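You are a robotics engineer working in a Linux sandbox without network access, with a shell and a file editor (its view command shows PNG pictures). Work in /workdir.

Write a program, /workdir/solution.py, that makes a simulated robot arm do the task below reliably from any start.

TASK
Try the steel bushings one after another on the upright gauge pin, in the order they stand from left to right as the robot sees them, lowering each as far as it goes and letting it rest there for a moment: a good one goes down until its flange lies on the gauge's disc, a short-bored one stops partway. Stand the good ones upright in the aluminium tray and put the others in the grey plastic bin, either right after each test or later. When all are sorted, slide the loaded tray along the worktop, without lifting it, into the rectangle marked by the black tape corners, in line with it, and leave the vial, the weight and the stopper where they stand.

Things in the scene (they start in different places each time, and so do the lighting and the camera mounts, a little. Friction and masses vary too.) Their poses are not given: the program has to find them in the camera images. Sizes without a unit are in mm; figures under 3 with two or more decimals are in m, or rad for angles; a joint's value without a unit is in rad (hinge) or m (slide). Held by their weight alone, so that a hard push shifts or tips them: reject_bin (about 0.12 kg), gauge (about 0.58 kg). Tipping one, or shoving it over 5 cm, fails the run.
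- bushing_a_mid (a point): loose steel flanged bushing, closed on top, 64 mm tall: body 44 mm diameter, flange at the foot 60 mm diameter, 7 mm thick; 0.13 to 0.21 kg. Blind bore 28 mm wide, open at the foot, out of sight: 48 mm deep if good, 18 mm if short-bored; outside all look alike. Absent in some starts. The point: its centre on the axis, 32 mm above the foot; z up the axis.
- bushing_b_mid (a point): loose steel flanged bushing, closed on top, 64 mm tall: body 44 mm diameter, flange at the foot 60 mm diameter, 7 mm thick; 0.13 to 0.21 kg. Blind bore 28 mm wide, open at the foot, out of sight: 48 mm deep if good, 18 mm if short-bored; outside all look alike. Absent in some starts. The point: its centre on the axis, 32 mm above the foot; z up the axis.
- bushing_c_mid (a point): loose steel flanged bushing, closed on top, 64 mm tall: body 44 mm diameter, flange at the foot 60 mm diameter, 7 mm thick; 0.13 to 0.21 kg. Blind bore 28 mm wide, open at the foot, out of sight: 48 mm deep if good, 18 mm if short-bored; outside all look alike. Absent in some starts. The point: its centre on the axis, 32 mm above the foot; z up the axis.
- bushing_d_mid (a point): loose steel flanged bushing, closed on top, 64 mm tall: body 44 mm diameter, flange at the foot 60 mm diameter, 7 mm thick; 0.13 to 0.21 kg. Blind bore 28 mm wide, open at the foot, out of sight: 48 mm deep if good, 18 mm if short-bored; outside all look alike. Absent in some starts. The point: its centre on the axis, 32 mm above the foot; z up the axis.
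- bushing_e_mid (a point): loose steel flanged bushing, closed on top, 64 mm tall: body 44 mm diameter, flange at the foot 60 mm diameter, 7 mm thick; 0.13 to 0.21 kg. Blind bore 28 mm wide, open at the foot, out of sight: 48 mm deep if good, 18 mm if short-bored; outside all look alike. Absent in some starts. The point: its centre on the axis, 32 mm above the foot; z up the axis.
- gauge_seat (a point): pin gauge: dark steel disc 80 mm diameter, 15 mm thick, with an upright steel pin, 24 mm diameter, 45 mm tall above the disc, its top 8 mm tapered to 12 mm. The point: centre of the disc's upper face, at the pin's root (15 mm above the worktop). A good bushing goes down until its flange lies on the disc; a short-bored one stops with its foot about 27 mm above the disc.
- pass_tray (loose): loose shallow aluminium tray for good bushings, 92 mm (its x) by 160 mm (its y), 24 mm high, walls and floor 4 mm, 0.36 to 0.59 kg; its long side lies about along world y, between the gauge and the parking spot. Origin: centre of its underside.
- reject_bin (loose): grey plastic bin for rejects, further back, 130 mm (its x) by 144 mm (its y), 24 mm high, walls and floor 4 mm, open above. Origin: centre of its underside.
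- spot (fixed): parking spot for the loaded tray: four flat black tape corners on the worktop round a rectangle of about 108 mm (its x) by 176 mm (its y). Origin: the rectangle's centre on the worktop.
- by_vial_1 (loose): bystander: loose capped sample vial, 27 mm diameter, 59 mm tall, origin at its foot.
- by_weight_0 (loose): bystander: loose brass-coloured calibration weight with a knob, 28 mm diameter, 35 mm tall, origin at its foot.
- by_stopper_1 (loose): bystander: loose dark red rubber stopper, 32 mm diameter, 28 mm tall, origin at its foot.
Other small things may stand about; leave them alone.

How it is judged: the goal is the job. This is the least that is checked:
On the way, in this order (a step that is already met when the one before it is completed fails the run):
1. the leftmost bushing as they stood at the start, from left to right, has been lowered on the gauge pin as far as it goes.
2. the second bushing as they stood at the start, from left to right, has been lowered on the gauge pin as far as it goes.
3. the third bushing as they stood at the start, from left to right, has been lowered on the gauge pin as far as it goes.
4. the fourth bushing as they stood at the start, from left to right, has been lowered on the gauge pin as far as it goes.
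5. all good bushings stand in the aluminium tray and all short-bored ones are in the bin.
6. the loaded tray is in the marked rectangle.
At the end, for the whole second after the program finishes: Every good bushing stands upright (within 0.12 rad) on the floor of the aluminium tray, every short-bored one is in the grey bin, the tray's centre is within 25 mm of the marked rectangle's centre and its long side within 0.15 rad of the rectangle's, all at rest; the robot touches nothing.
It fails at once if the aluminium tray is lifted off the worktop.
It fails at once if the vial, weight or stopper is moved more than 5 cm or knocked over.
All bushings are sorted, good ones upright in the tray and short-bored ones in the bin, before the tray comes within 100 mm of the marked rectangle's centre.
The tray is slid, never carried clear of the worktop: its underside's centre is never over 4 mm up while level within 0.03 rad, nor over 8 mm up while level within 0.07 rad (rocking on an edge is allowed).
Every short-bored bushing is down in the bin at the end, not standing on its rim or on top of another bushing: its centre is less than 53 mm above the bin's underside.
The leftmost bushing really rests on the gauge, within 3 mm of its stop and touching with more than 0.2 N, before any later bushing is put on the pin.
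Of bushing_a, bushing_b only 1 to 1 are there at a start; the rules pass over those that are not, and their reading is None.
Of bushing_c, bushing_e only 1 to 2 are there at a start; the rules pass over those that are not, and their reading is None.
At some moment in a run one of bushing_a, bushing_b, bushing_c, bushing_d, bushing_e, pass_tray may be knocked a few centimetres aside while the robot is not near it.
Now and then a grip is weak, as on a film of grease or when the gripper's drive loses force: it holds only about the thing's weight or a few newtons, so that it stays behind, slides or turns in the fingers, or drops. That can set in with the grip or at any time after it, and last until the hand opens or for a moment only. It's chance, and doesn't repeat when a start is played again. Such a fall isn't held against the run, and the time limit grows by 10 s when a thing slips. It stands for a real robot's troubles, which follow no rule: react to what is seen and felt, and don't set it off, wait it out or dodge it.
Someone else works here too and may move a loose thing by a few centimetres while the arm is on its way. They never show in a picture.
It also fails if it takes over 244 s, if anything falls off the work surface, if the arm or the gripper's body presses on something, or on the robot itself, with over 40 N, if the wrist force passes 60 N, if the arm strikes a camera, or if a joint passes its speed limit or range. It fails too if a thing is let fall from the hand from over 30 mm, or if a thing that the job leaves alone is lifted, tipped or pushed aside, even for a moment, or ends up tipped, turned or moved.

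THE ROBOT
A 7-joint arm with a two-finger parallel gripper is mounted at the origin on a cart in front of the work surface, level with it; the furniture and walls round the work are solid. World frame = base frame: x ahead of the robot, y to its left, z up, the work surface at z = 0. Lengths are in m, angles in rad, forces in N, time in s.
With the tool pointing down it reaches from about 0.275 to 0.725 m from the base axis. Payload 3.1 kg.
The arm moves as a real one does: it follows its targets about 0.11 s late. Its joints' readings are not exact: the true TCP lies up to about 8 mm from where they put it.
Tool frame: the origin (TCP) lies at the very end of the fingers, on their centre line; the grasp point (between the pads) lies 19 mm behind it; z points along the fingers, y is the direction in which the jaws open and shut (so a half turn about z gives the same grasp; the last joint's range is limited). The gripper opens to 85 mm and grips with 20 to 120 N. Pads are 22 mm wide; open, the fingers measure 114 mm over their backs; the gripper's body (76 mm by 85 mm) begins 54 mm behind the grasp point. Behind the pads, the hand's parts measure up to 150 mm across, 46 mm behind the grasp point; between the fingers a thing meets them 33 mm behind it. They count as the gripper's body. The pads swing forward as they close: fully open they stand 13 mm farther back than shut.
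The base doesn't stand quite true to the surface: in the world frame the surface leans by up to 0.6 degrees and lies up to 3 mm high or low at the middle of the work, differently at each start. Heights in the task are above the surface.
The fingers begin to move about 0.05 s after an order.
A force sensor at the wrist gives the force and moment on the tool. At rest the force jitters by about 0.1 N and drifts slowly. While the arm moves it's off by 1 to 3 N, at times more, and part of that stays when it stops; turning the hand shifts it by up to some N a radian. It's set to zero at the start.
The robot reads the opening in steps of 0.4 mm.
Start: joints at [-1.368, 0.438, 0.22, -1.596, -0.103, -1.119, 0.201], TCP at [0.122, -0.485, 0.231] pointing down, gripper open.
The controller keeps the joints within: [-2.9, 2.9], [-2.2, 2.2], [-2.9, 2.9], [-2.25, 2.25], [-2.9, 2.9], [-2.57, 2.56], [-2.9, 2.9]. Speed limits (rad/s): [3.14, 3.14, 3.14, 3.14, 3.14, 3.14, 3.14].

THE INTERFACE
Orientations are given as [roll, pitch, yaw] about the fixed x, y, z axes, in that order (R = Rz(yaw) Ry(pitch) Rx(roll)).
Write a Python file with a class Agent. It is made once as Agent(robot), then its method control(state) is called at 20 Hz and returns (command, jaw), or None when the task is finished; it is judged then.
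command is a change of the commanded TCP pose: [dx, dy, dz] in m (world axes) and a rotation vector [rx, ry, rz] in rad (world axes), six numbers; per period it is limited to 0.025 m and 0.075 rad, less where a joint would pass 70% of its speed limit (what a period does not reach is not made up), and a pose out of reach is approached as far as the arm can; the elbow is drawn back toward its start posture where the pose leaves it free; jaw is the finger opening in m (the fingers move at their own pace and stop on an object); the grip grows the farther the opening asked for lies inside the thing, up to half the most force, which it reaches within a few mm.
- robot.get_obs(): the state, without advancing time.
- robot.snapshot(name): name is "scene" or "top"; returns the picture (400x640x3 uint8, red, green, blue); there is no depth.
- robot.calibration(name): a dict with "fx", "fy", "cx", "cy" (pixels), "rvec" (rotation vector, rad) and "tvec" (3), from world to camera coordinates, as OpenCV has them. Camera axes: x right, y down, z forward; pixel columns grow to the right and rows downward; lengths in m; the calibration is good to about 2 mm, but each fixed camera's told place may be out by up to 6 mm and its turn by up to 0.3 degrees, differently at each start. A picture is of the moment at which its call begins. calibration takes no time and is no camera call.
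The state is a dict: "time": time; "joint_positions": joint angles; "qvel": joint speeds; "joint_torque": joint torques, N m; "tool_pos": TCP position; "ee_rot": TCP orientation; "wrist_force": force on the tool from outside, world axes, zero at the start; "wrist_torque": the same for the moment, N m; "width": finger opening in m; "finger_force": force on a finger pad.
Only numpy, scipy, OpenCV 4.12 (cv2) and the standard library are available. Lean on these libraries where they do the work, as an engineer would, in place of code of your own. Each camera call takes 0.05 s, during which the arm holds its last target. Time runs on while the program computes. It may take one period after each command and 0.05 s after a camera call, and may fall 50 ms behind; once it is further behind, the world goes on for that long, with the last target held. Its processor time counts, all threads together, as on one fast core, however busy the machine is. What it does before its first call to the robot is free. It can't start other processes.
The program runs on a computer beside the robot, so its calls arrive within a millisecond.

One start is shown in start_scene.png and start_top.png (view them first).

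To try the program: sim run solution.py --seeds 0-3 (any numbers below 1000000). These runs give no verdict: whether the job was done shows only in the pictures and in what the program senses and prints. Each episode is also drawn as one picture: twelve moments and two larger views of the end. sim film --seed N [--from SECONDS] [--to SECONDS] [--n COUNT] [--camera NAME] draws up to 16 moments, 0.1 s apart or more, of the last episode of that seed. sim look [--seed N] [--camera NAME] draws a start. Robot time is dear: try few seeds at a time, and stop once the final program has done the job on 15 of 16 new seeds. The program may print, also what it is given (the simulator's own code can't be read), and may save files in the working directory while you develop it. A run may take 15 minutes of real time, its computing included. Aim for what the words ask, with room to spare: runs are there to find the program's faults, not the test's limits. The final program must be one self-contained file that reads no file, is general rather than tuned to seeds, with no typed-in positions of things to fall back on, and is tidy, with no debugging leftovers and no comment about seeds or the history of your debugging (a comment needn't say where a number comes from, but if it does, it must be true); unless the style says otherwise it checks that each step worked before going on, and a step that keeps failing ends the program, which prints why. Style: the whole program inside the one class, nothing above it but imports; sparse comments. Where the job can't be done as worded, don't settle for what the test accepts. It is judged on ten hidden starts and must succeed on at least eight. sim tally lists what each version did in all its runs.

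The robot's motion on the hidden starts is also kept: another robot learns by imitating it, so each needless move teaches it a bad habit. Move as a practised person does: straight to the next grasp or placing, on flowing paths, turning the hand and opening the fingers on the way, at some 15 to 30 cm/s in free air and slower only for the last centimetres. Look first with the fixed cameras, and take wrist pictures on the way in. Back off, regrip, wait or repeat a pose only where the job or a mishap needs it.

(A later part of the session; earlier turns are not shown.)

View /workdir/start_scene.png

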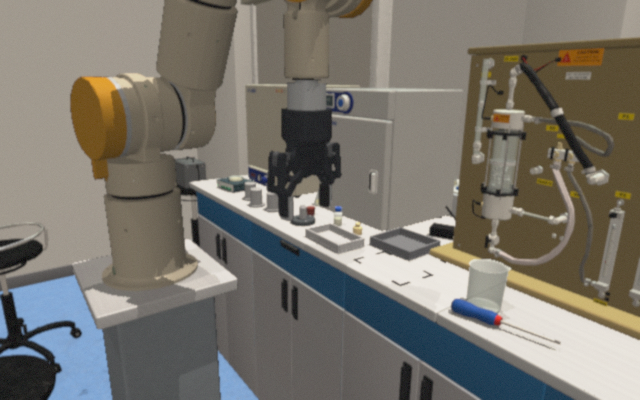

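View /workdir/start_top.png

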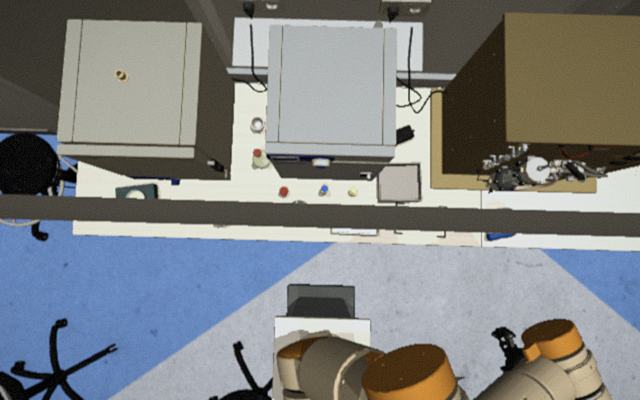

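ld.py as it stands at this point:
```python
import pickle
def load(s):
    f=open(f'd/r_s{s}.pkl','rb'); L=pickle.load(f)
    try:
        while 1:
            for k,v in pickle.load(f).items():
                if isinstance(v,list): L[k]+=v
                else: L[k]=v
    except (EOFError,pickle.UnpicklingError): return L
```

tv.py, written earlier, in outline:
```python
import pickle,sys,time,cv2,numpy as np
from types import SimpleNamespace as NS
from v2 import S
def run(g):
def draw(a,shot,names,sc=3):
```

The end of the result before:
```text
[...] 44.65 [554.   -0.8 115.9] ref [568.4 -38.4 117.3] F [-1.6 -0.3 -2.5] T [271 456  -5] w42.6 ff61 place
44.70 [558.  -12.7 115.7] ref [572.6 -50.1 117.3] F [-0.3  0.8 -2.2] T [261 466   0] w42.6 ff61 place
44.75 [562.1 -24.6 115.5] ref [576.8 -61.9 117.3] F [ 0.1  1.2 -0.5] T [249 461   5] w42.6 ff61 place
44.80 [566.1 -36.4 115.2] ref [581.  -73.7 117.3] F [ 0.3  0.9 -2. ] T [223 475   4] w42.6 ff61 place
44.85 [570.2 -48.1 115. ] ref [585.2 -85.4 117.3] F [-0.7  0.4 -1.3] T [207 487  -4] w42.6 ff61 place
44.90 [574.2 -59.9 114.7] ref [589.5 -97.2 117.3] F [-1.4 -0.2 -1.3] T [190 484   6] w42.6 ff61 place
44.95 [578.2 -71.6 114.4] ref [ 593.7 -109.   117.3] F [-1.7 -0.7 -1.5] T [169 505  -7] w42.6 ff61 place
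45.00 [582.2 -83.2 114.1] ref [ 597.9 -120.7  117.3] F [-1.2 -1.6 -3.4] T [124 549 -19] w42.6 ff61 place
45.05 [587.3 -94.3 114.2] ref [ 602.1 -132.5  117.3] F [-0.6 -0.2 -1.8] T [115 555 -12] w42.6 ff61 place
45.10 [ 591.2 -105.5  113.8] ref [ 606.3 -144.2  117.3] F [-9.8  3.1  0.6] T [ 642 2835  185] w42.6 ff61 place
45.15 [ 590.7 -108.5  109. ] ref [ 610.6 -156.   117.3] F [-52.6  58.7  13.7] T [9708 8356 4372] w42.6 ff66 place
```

```bash
cd /workdir; cat > an.py <<'E'
import sys,numpy as np
from ld import load
import matplotlib; matplotlib.use('Agg'); import matplotlib.pyplot as P
L=load(sys.argv[1]); S=L['st']
t=np.array([s[0]['time'] for s in S]); p=np.array([s[0]['tool_pos'] for s in S]); ref=np.array([s[1] for s in S]); c=np.array([s[2] for s in S]); dr=np.array([s[5] for s in S]); qv=np.array([s[0]['qvel'] for s in S]);q=np.array([s[0]['joint_positions'] for s in S]); F=np.array([s[0]['wrist_force'] for s in S])
f,a=P.subplots(6,1,figsize=(19,15),sharex=True)
cd=np.stack([np.interp(t-.13,t,c[:,k]) for k in range(3)],1)
a[0].plot(t,(p-cd)*1e3);a[0].set_ylim(-12,12);a[1].plot(t,dr*1e3);a[2].plot(t,qv);a[2].legend(range(1,8));a[3].plot(t,F);a[4].plot(t[1:],np.linalg.norm(np.diff(p,axis=0),axis=1)/np.diff(t));a[4].plot(t,p[:,2]);a[5].plot(t,q)
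for x in a:x.grid()
P.tight_layout();P.savefig('d/o.png')
E
python3 an.py 2 2>&1 | tail -1
```

```text
ModuleNotFoundError: No module named 'matplotlib'
```

```bash
cd /workdir; cat > an.py <<'E'
import sys,numpy as np,cv2
from ld import load
L=load(sys.argv[1]); S=L['st']
t=np.array([s[0]['time'] for s in S]); p=np.array([s[0]['tool_pos'] for s in S]); ref=np.array([s[1] for s in S]); c=np.array([s[2] for s in S]); dr=np.array([s[5] for s in S]); qv=np.array([s[0]['qvel'] for s in S]);q=np.array([s[0]['joint_positions'] for s in S]); F=np.array([s[0]['wrist_force'] for s in S])
t0,t1=map(float,sys.argv[2:4]) if len(sys.argv)>2 else (0,t[-1])
W,H=1900,220; C=[(0,0,255),(0,160,0),(255,0,0),(0,160,255),(200,0,200),(160,160,0),(0,0,0)]
def pl(y,lo,hi,n):
    im=np.full((H,W,3),255,'u1'); X=lambda t:(t-t0)/(t1-t0)*W; Y=lambda v:H-(np.clip(v,lo,hi)-lo)/(hi-lo)*H
    for k in range(int(t0),int(t1)+1,1 if t1-t0<30 else 2): cv2.line(im,(int(X(k)),0),(int(X(k)),H),(225,)*3); cv2.putText(im,str(k),(int(X(k)),H-3),0,.35,(0,0,0))
    for v in np.linspace(lo,hi,5): cv2.line(im,(0,int(Y(v))),(W,int(Y(v))),(190,)*3); cv2.putText(im,'%g'%v,(0,int(Y(v))+10),0,.35,(0,0,0))
    for k in range(y.shape[1]): cv2.polylines(im,[np.c_[X(t),Y(y[:,k])].astype('i4')],False,C[k],1,cv2.LINE_AA)
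    cv2.putText(im,n,(50,15),0,.5,(0,0,0)); return im
cd=np.stack([np.interp(t-.13,t,c[:,k]) for k in range(3)],1)
rd=np.stack([np.interp(t-.13,t,ref[:,k]) for k in range(3)],1)
sp=np.r_[0,np.linalg.norm(np.diff(p,axis=0),axis=1)/np.diff(t)]
cv2.imwrite('d/o.png',np.vstack([pl((p-cd)*1e3,-10,10,'read-cmd'),pl((p-rd)*1e3,-10,10,'read-ref'),pl(qv,-2.4,2.4,'qvel'),pl(F,-10,30,'F'),pl(np.c_[sp,p[:,2],[s[0]['width'] for s in S]],0,.4,'speed,z,w'),pl(q,-3,3,'q')]))
E
python3 an.py 2 0 28
cat > ov.py <<'E'
import sys
from tv import *
from ld import load
L=load(sys.argv[1]); a=Agent.__new__(Agent); a.calib=L['cal']; a.placed={}; T=[]
for t,sh,mean,slot in L['shots']:
  if any(abs(t-float(x))<0.16 for x in sys.argv[2:]):
    a.mean,a.slot=mean,slot
    u,v=a.project(sh.camera,np.array([0.5,0.09,0])).astype(int)
    o=np.array([u-90,v-95] if sh.camera=='scene' else [u-135,v-80]); h=160;w=300;sc=3
    im=cv2.resize(sh.image[o[1]:o[1]+h,o[0]:o[0]+w],None,fx=sc,fy=sc,interpolation=cv2.INTER_CUBIC)
    b=cv2.resize(a.blind_area(sh,o-.25,(2*h,2*w)),(w*sc,h*sc)); cv2.drawContours(im,cv2.findContours(b,cv2.RETR_LIST,cv2.CHAIN_APPROX_NONE)[0],-1,(0,255,0))
    for n in [n for n in slot if n in('gauge','tray','bin','spot','held') or n.startswith('bush')]+['collar']:
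        c=a.where(n,sh.tool); p=a.outline(sh.camera,a.kind(n),c,a.attitude(n,sh.tool),0.012)[0]
        for q in (a.project(sh.camera,c+p)-o+.5)*sc-.5: cv2.circle(im,tuple(np.rint(q*8).astype(int)),5,(255,0,0),-1,cv2.LINE_AA,3)
    cv2.putText(im,'%.2f'%t,(5,20),0,.7,(255,255,0),2); T.append(im)
T+=[T[0]*0]*(len(T)%2)
cv2.imwrite('d/o1.png',np.vstack([np.hstack(T[i:i+2]) for i in range(0,len(T),2)])[...,::-1])
E
python3 ov.py 2 4.6 8.4 10.3 12.3 24.75 6.3
```

View /workdir/d/o.png

View /workdir/d/o1.png

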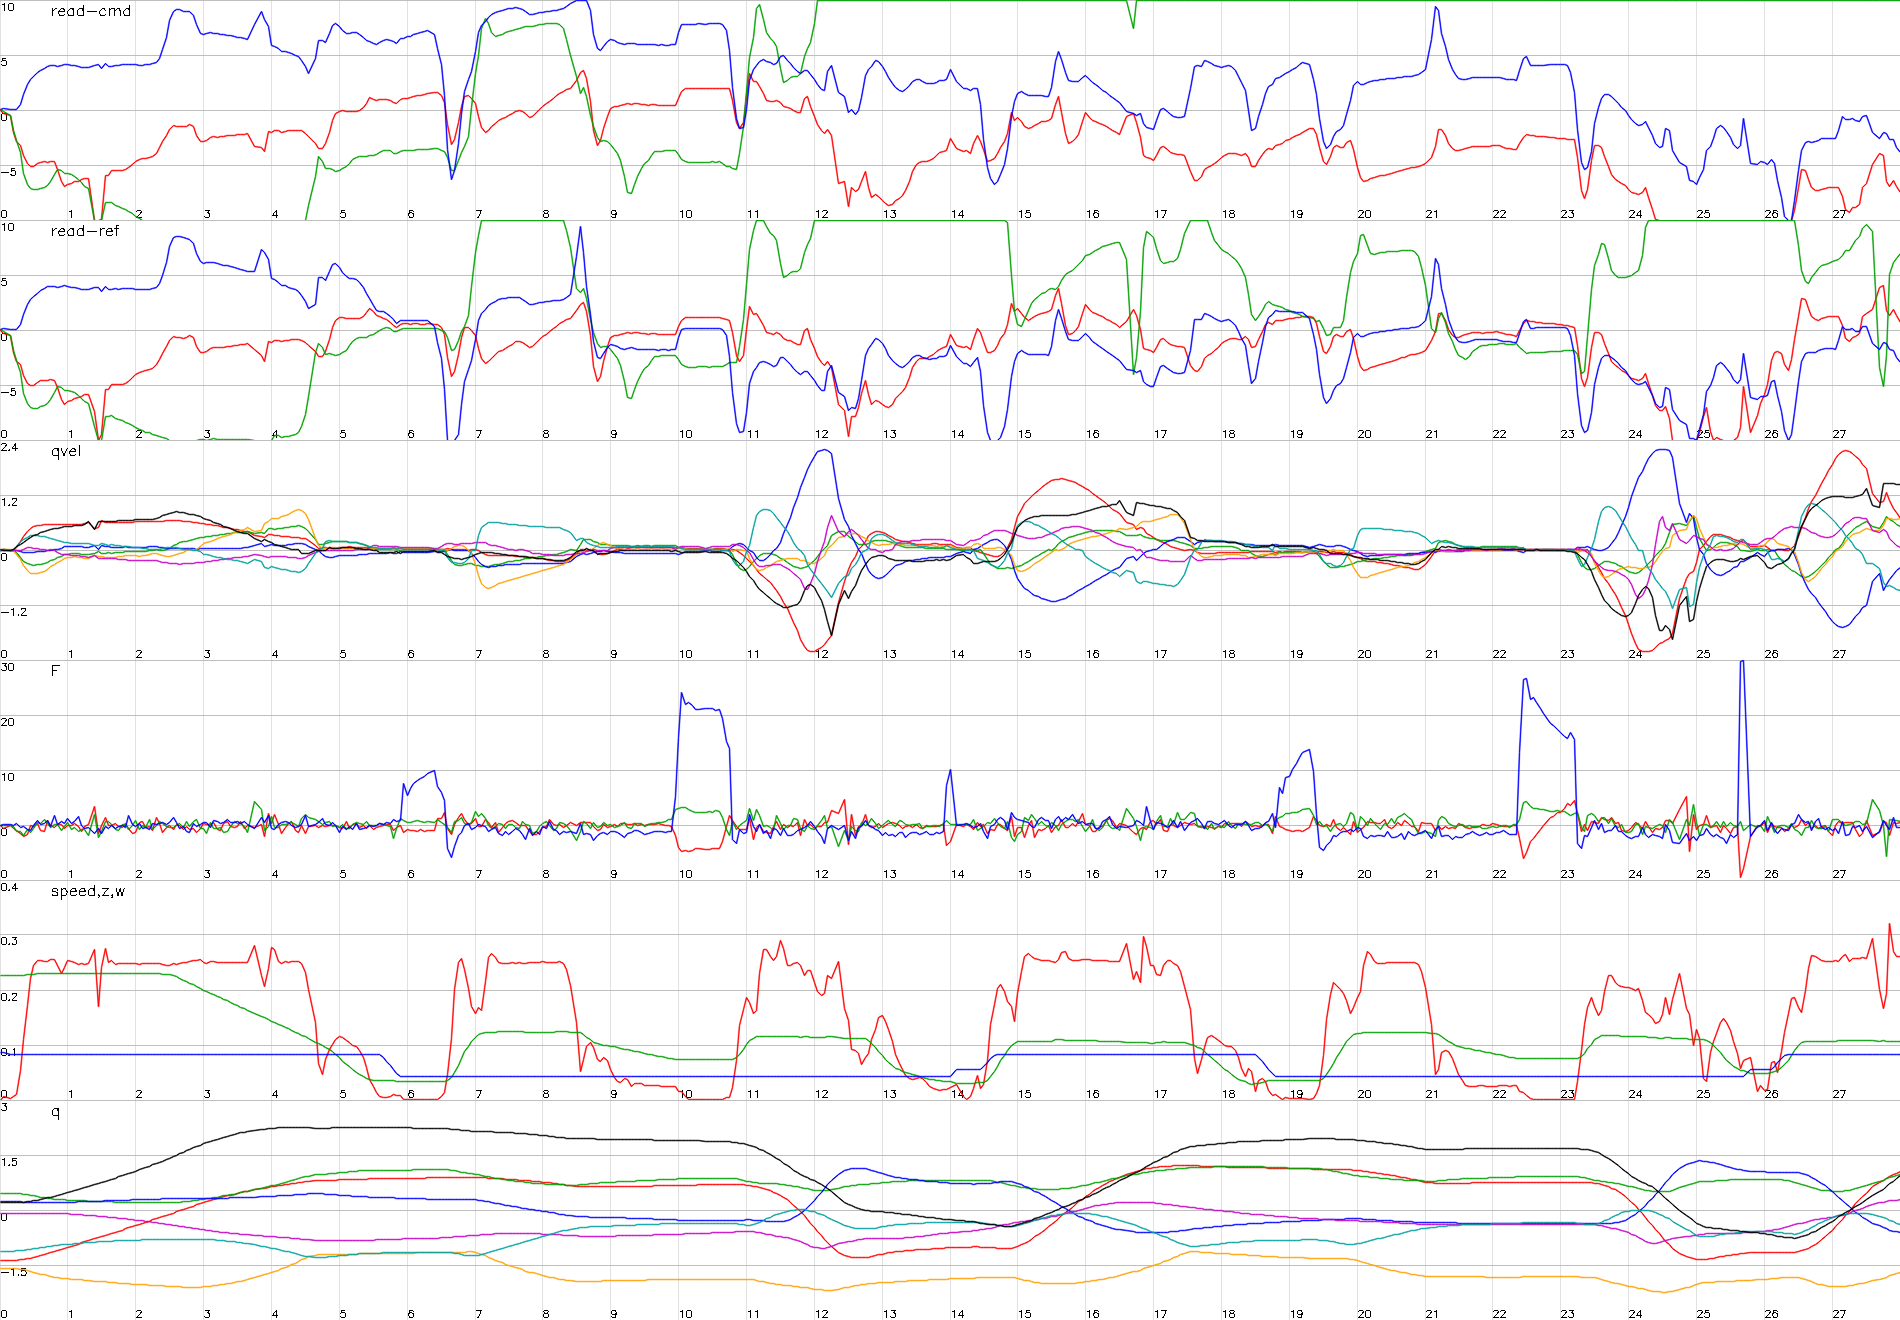

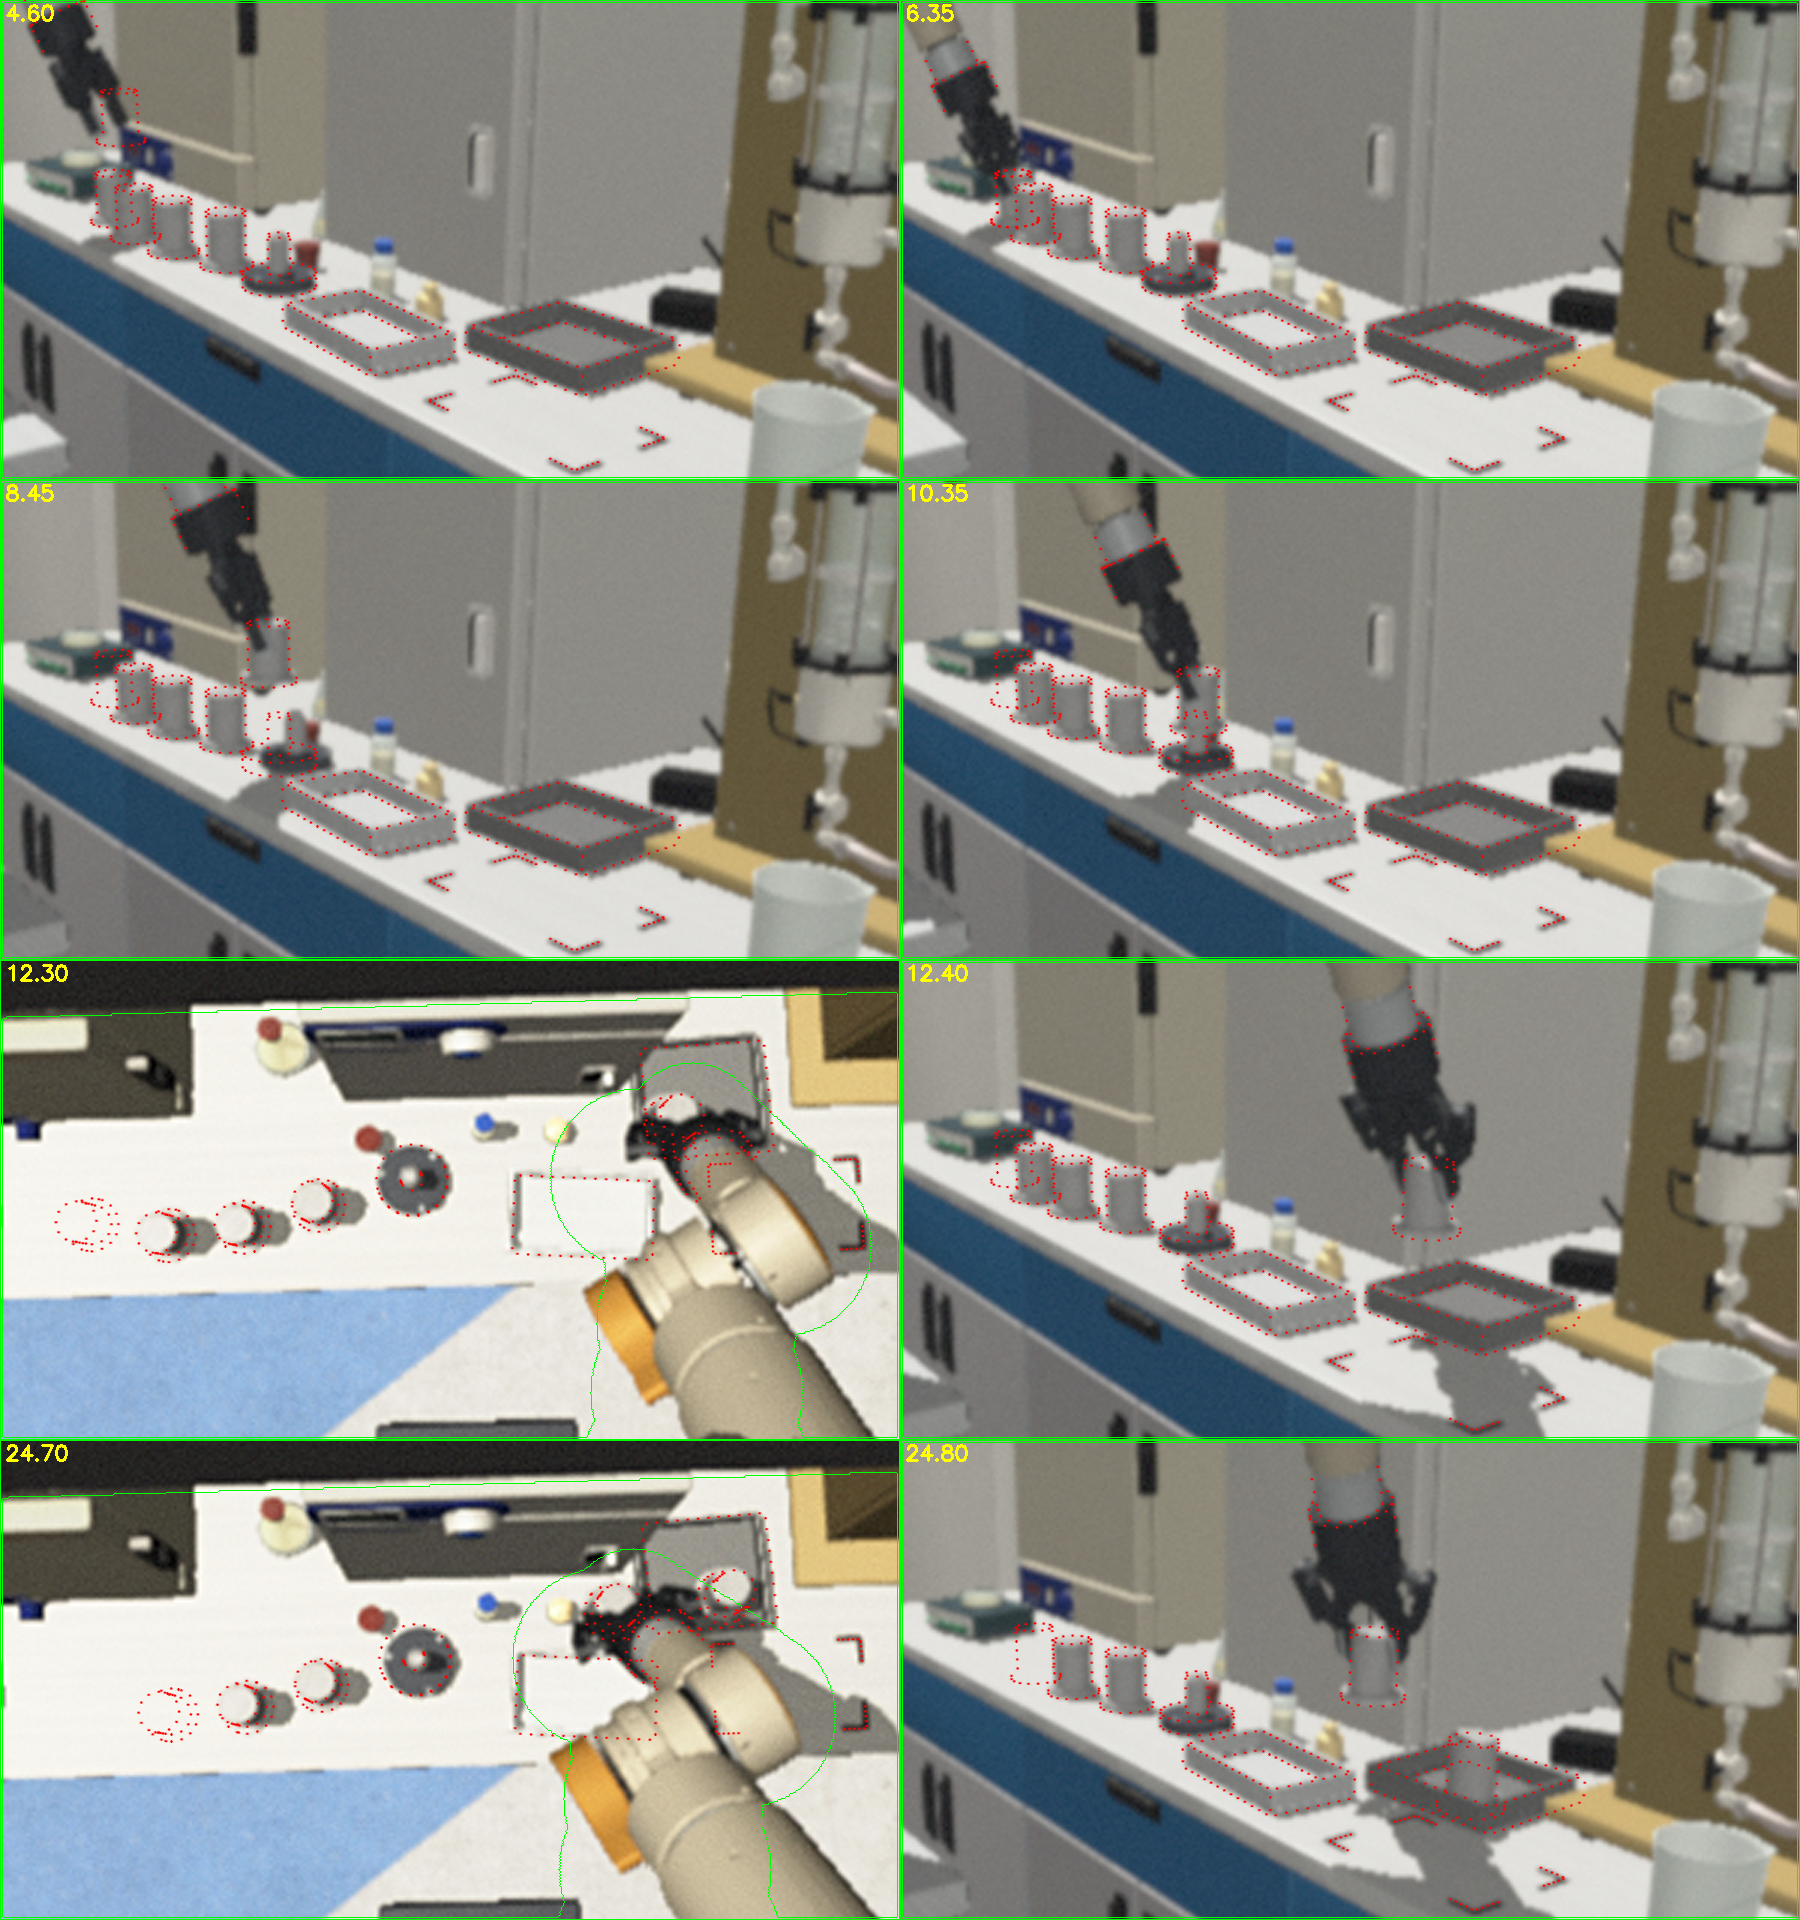

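```bash
cd /workdir; cat > ks.py <<'E'
import numpy as np
from scipy.spatial.transform import Rotation as Ro
from scipy.optimize import least_squares
from ld import load
np.set_printoptions(suppress=True,linewidth=200,precision=3)
def Rz(a): c,s=np.cos(a),np.sin(a); return np.array([[c,-s,0],[s,c,0],[0,0,1]])
def Ry(a): c,s=np.cos(a),np.sin(a); return np.array([[c,0,s],[0,1,0],[-s,0,c]])
D=np.array([0.366,0.4167,0.3268,0.3603,0.1194,-0.0993,-0.074])
def fk(q,d=D):
    R=np.eye(3);p=np.zeros(3);out=[];J=[]
    for i,(ax,sg,l,o) in enumerate([(2,1,d[0],0),(1,1,0,d[4]),(2,1,d[1],0),(1,-1,0,d[5]),(2,1,d[2],0),(1,-1,0,d[6]),(2,1,d[3],0)]):
        J.append((p,R[:,ax]*sg)); R=R@(Rz if ax==2 else Ry)(sg*q[i]); p=p+R[:,2]*l+R[:,1]*o; out.append((p,R))
    return out,np.array([np.r_[np.cross(a,p-o),a] for o,a in J]).T
q0=np.array([-1.368,0.438,0.22,-1.596,-0.103,-1.119,0.201])
if __name__=='__main__':
    S=load(2)['st']; t=np.array([s[0]['time'] for s in S]); q=np.array([s[0]['joint_positions'] for s in S]); p=np.array([s[0]['tool_pos'] for s in S]); qv=np.array([s[0]['qvel'] for s in S])
    r=least_squares(lambda d:np.concatenate([fk(a,d)[0][-1][0]-b for a,b in zip(q[::10],p[::10])]),D); print(r.x.round(4),abs(r.fun).max())
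    for i in range(10,600,12):
        J=fk(q[i],r.x)[1]; n=np.linalg.svd(J)[2][-1]; print('%.1f'%t[i],'%.3f %.3f'%(n@qv[i],n@(q0-q[i])),'%.2f'%(n@qv[i]/(n@(q0-q[i]))),S[i][4])
    c=np.array([s[2][:3] for s in S]); T=np.arange(0,10.5,.05); C=c[np.searchsorted(t,T+.051)-1]; 
    P=np.stack([np.interp(T,t,p[:,k]) for k in range(3)],1); dC=np.diff(C,axis=0); dP=np.diff(P,axis=0)
    A=np.stack([dC[10-k:len(dC)-k].ravel() for k in range(-1,9) if k>=0],1); h=np.linalg.lstsq(A,dP[10:].ravel(),rcond=None)[0]; print(h,h.sum(),h@np.arange(9)*.05)
E
python3 ks.py
```

```text
[ 0.366  0.417  0.327  0.36   0.119 -0.099 -0.074] 4.091171845743702e-14
0.6 -0.022 0.002 -9.50 
1.1 -0.071 0.056 -1.26 
1.8 -0.118 0.148 -0.80 survey/search
2.4 -0.144 0.261 -0.55 pick
3.0 -0.174 0.231 -0.75 pick
3.6 -0.169 0.092 -1.84 pick/snap_both/snap/snap
4.3 -0.168 -0.060 2.79 pick
5.0 0.161 0.104 1.55 pick/arrive
5.5 0.125 0.107 1.17 pick/wait
6.2 0.094 0.069 1.37 pick/wait
6.8 0.075 -0.015 -5.09 gauge
7.4 0.048 -0.110 -0.43 gauge
8.0 -0.047 0.020 -2.29 gauge
8.7 0.076 0.315 0.24 gauge/lower
9.2 -0.103 -0.480 0.22 gauge/lower
9.8 -0.110 -0.624 0.18 gauge/lower
10.5 -0.096 -0.658 0.15 gauge/wait
11.1 0.062 0.423 0.15 place
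11.7 -0.499 -1.342 0.37 place
12.3 0.108 -0.806 -0.13 place/track/search
13.0 -0.468 -0.574 0.82 place/lower
13.6 -0.398 -0.333 1.19 place/lower
14.3 -0.317 -0.136 2.33 place/scan_row/search
14.9 -0.269 -0.021 12.94 pick
15.5 -0.163 0.060 -2.74 pick
16.1 -0.005 0.006 -0.83 pick
16.8 0.160 0.313 0.51 pick
17.4 0.349 0.578 0.60 pick/snap/snap
18.1 0.314 0.443 0.71 pick/arrive/wait
18.6 0.249 0.281 0.89 pick/wait
19.3 0.108 0.191 0.57 gauge
19.9 0.168 0.303 0.55 gauge
20.5 0.110 0.094 1.17 gauge
21.1 -0.001 -0.230 0.00 gauge/lower
21.8 -0.006 -0.427 0.01 gauge/lower
22.4 -0.025 -0.525 0.05 gauge/lower
23.0 -0.019 -0.539 0.04 place
23.6 -0.036 -0.434 0.08 place
24.2 -0.032 -1.100 0.03 place
24.9 -0.098 -0.635 0.16 place/lower
25.5 -0.461 -0.382 1.21 place/lower
26.2 -0.410 -0.130 3.15 pick
26.8 -0.291 0.096 -3.03 pick
27.4 -0.071 0.045 -1.58 pick
28.1 0.249 0.381 0.65 pick
28.8 0.400 0.490 0.82 pick/arrive
29.4 0.287 0.234 1.23 pick/arrive/wait
29.9 0.228 0.079 2.90 pick/wait
30.6 0.216 0.094 2.30 gauge
31.2 0.146 0.077 1.90 gauge
[-0.056 -0.02   0.129  0.337  0.235  0.135  0.142  0.084  0.015] 1.0005289753965212 0.22114065110844297
```

```bash
cd /workdir; cat > k2.py <<'E'
from ks import *
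S=load(2)['st'][:-5]; t=np.array([s[0]['time'] for s in S]); q=np.array([s[0]['joint_positions'] for s in S]); qv=np.gradient(q,t,axis=0);p=np.array([s[0]['tool_pos'] for s in S])
N=np.array([np.linalg.svd(fk(a)[1])[2][-1] for a in q]); y=(N*qv).sum(1)
for name,A in [('diag',N*(q0-q)),('clip',N*np.clip(q0-q,-.5,.5)),('diag+c',np.c_[N*(q0-q),N]),('w',np.c_[N*(q0-q),(N*qv)[:,1:]])]:
    h=np.linalg.lstsq(A,y,rcond=None)[0]; print(name,h,np.std(A@h-y),np.std(y))
c=np.array([s[2][:3] for s in S]); T=np.arange(0,10.5,.05); C=c[np.searchsorted(t,T+.001)-1]
P=np.stack([np.interp(T,t,p[:,k]) for k in range(3)],1); dC=np.diff(C,axis=0); dP=np.diff(P,axis=0)
A=np.stack([dC[10-k:len(dC)-k].ravel() for k in range(1,8)],1); h=np.linalg.lstsq(A,dP[10:].ravel(),rcond=None)[0]; print(h,h.sum(),h@np.arange(1,8)*.05)
E
python3 k2.py
```

```text
diag [-0.045  0.459  0.515  0.608  0.432  0.645 -0.019] 0.07079158793775056 0.19867257419149054
clip [-0.031  0.683  0.604  0.631  0.654  0.982 -0.043] 0.06860563079704447 0.19867257419149054
diag+c [-0.097  2.376 -0.009  2.184  0.391 -0.33   0.13  -0.632 -1.584 -0.036  2.625  1.877 -1.259  2.753] 0.06316897620327044 0.19867257419149054
w [-0.131  0.421  0.314  0.566  0.078  0.309 -0.02   0.556  0.813  0.567  0.449  0.181  0.431] 0.052142228440851736 0.19867257419149054
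[0.083 0.307 0.233 0.135 0.141 0.087 0.019] 1.004132575466741 0.1645190546316589
```

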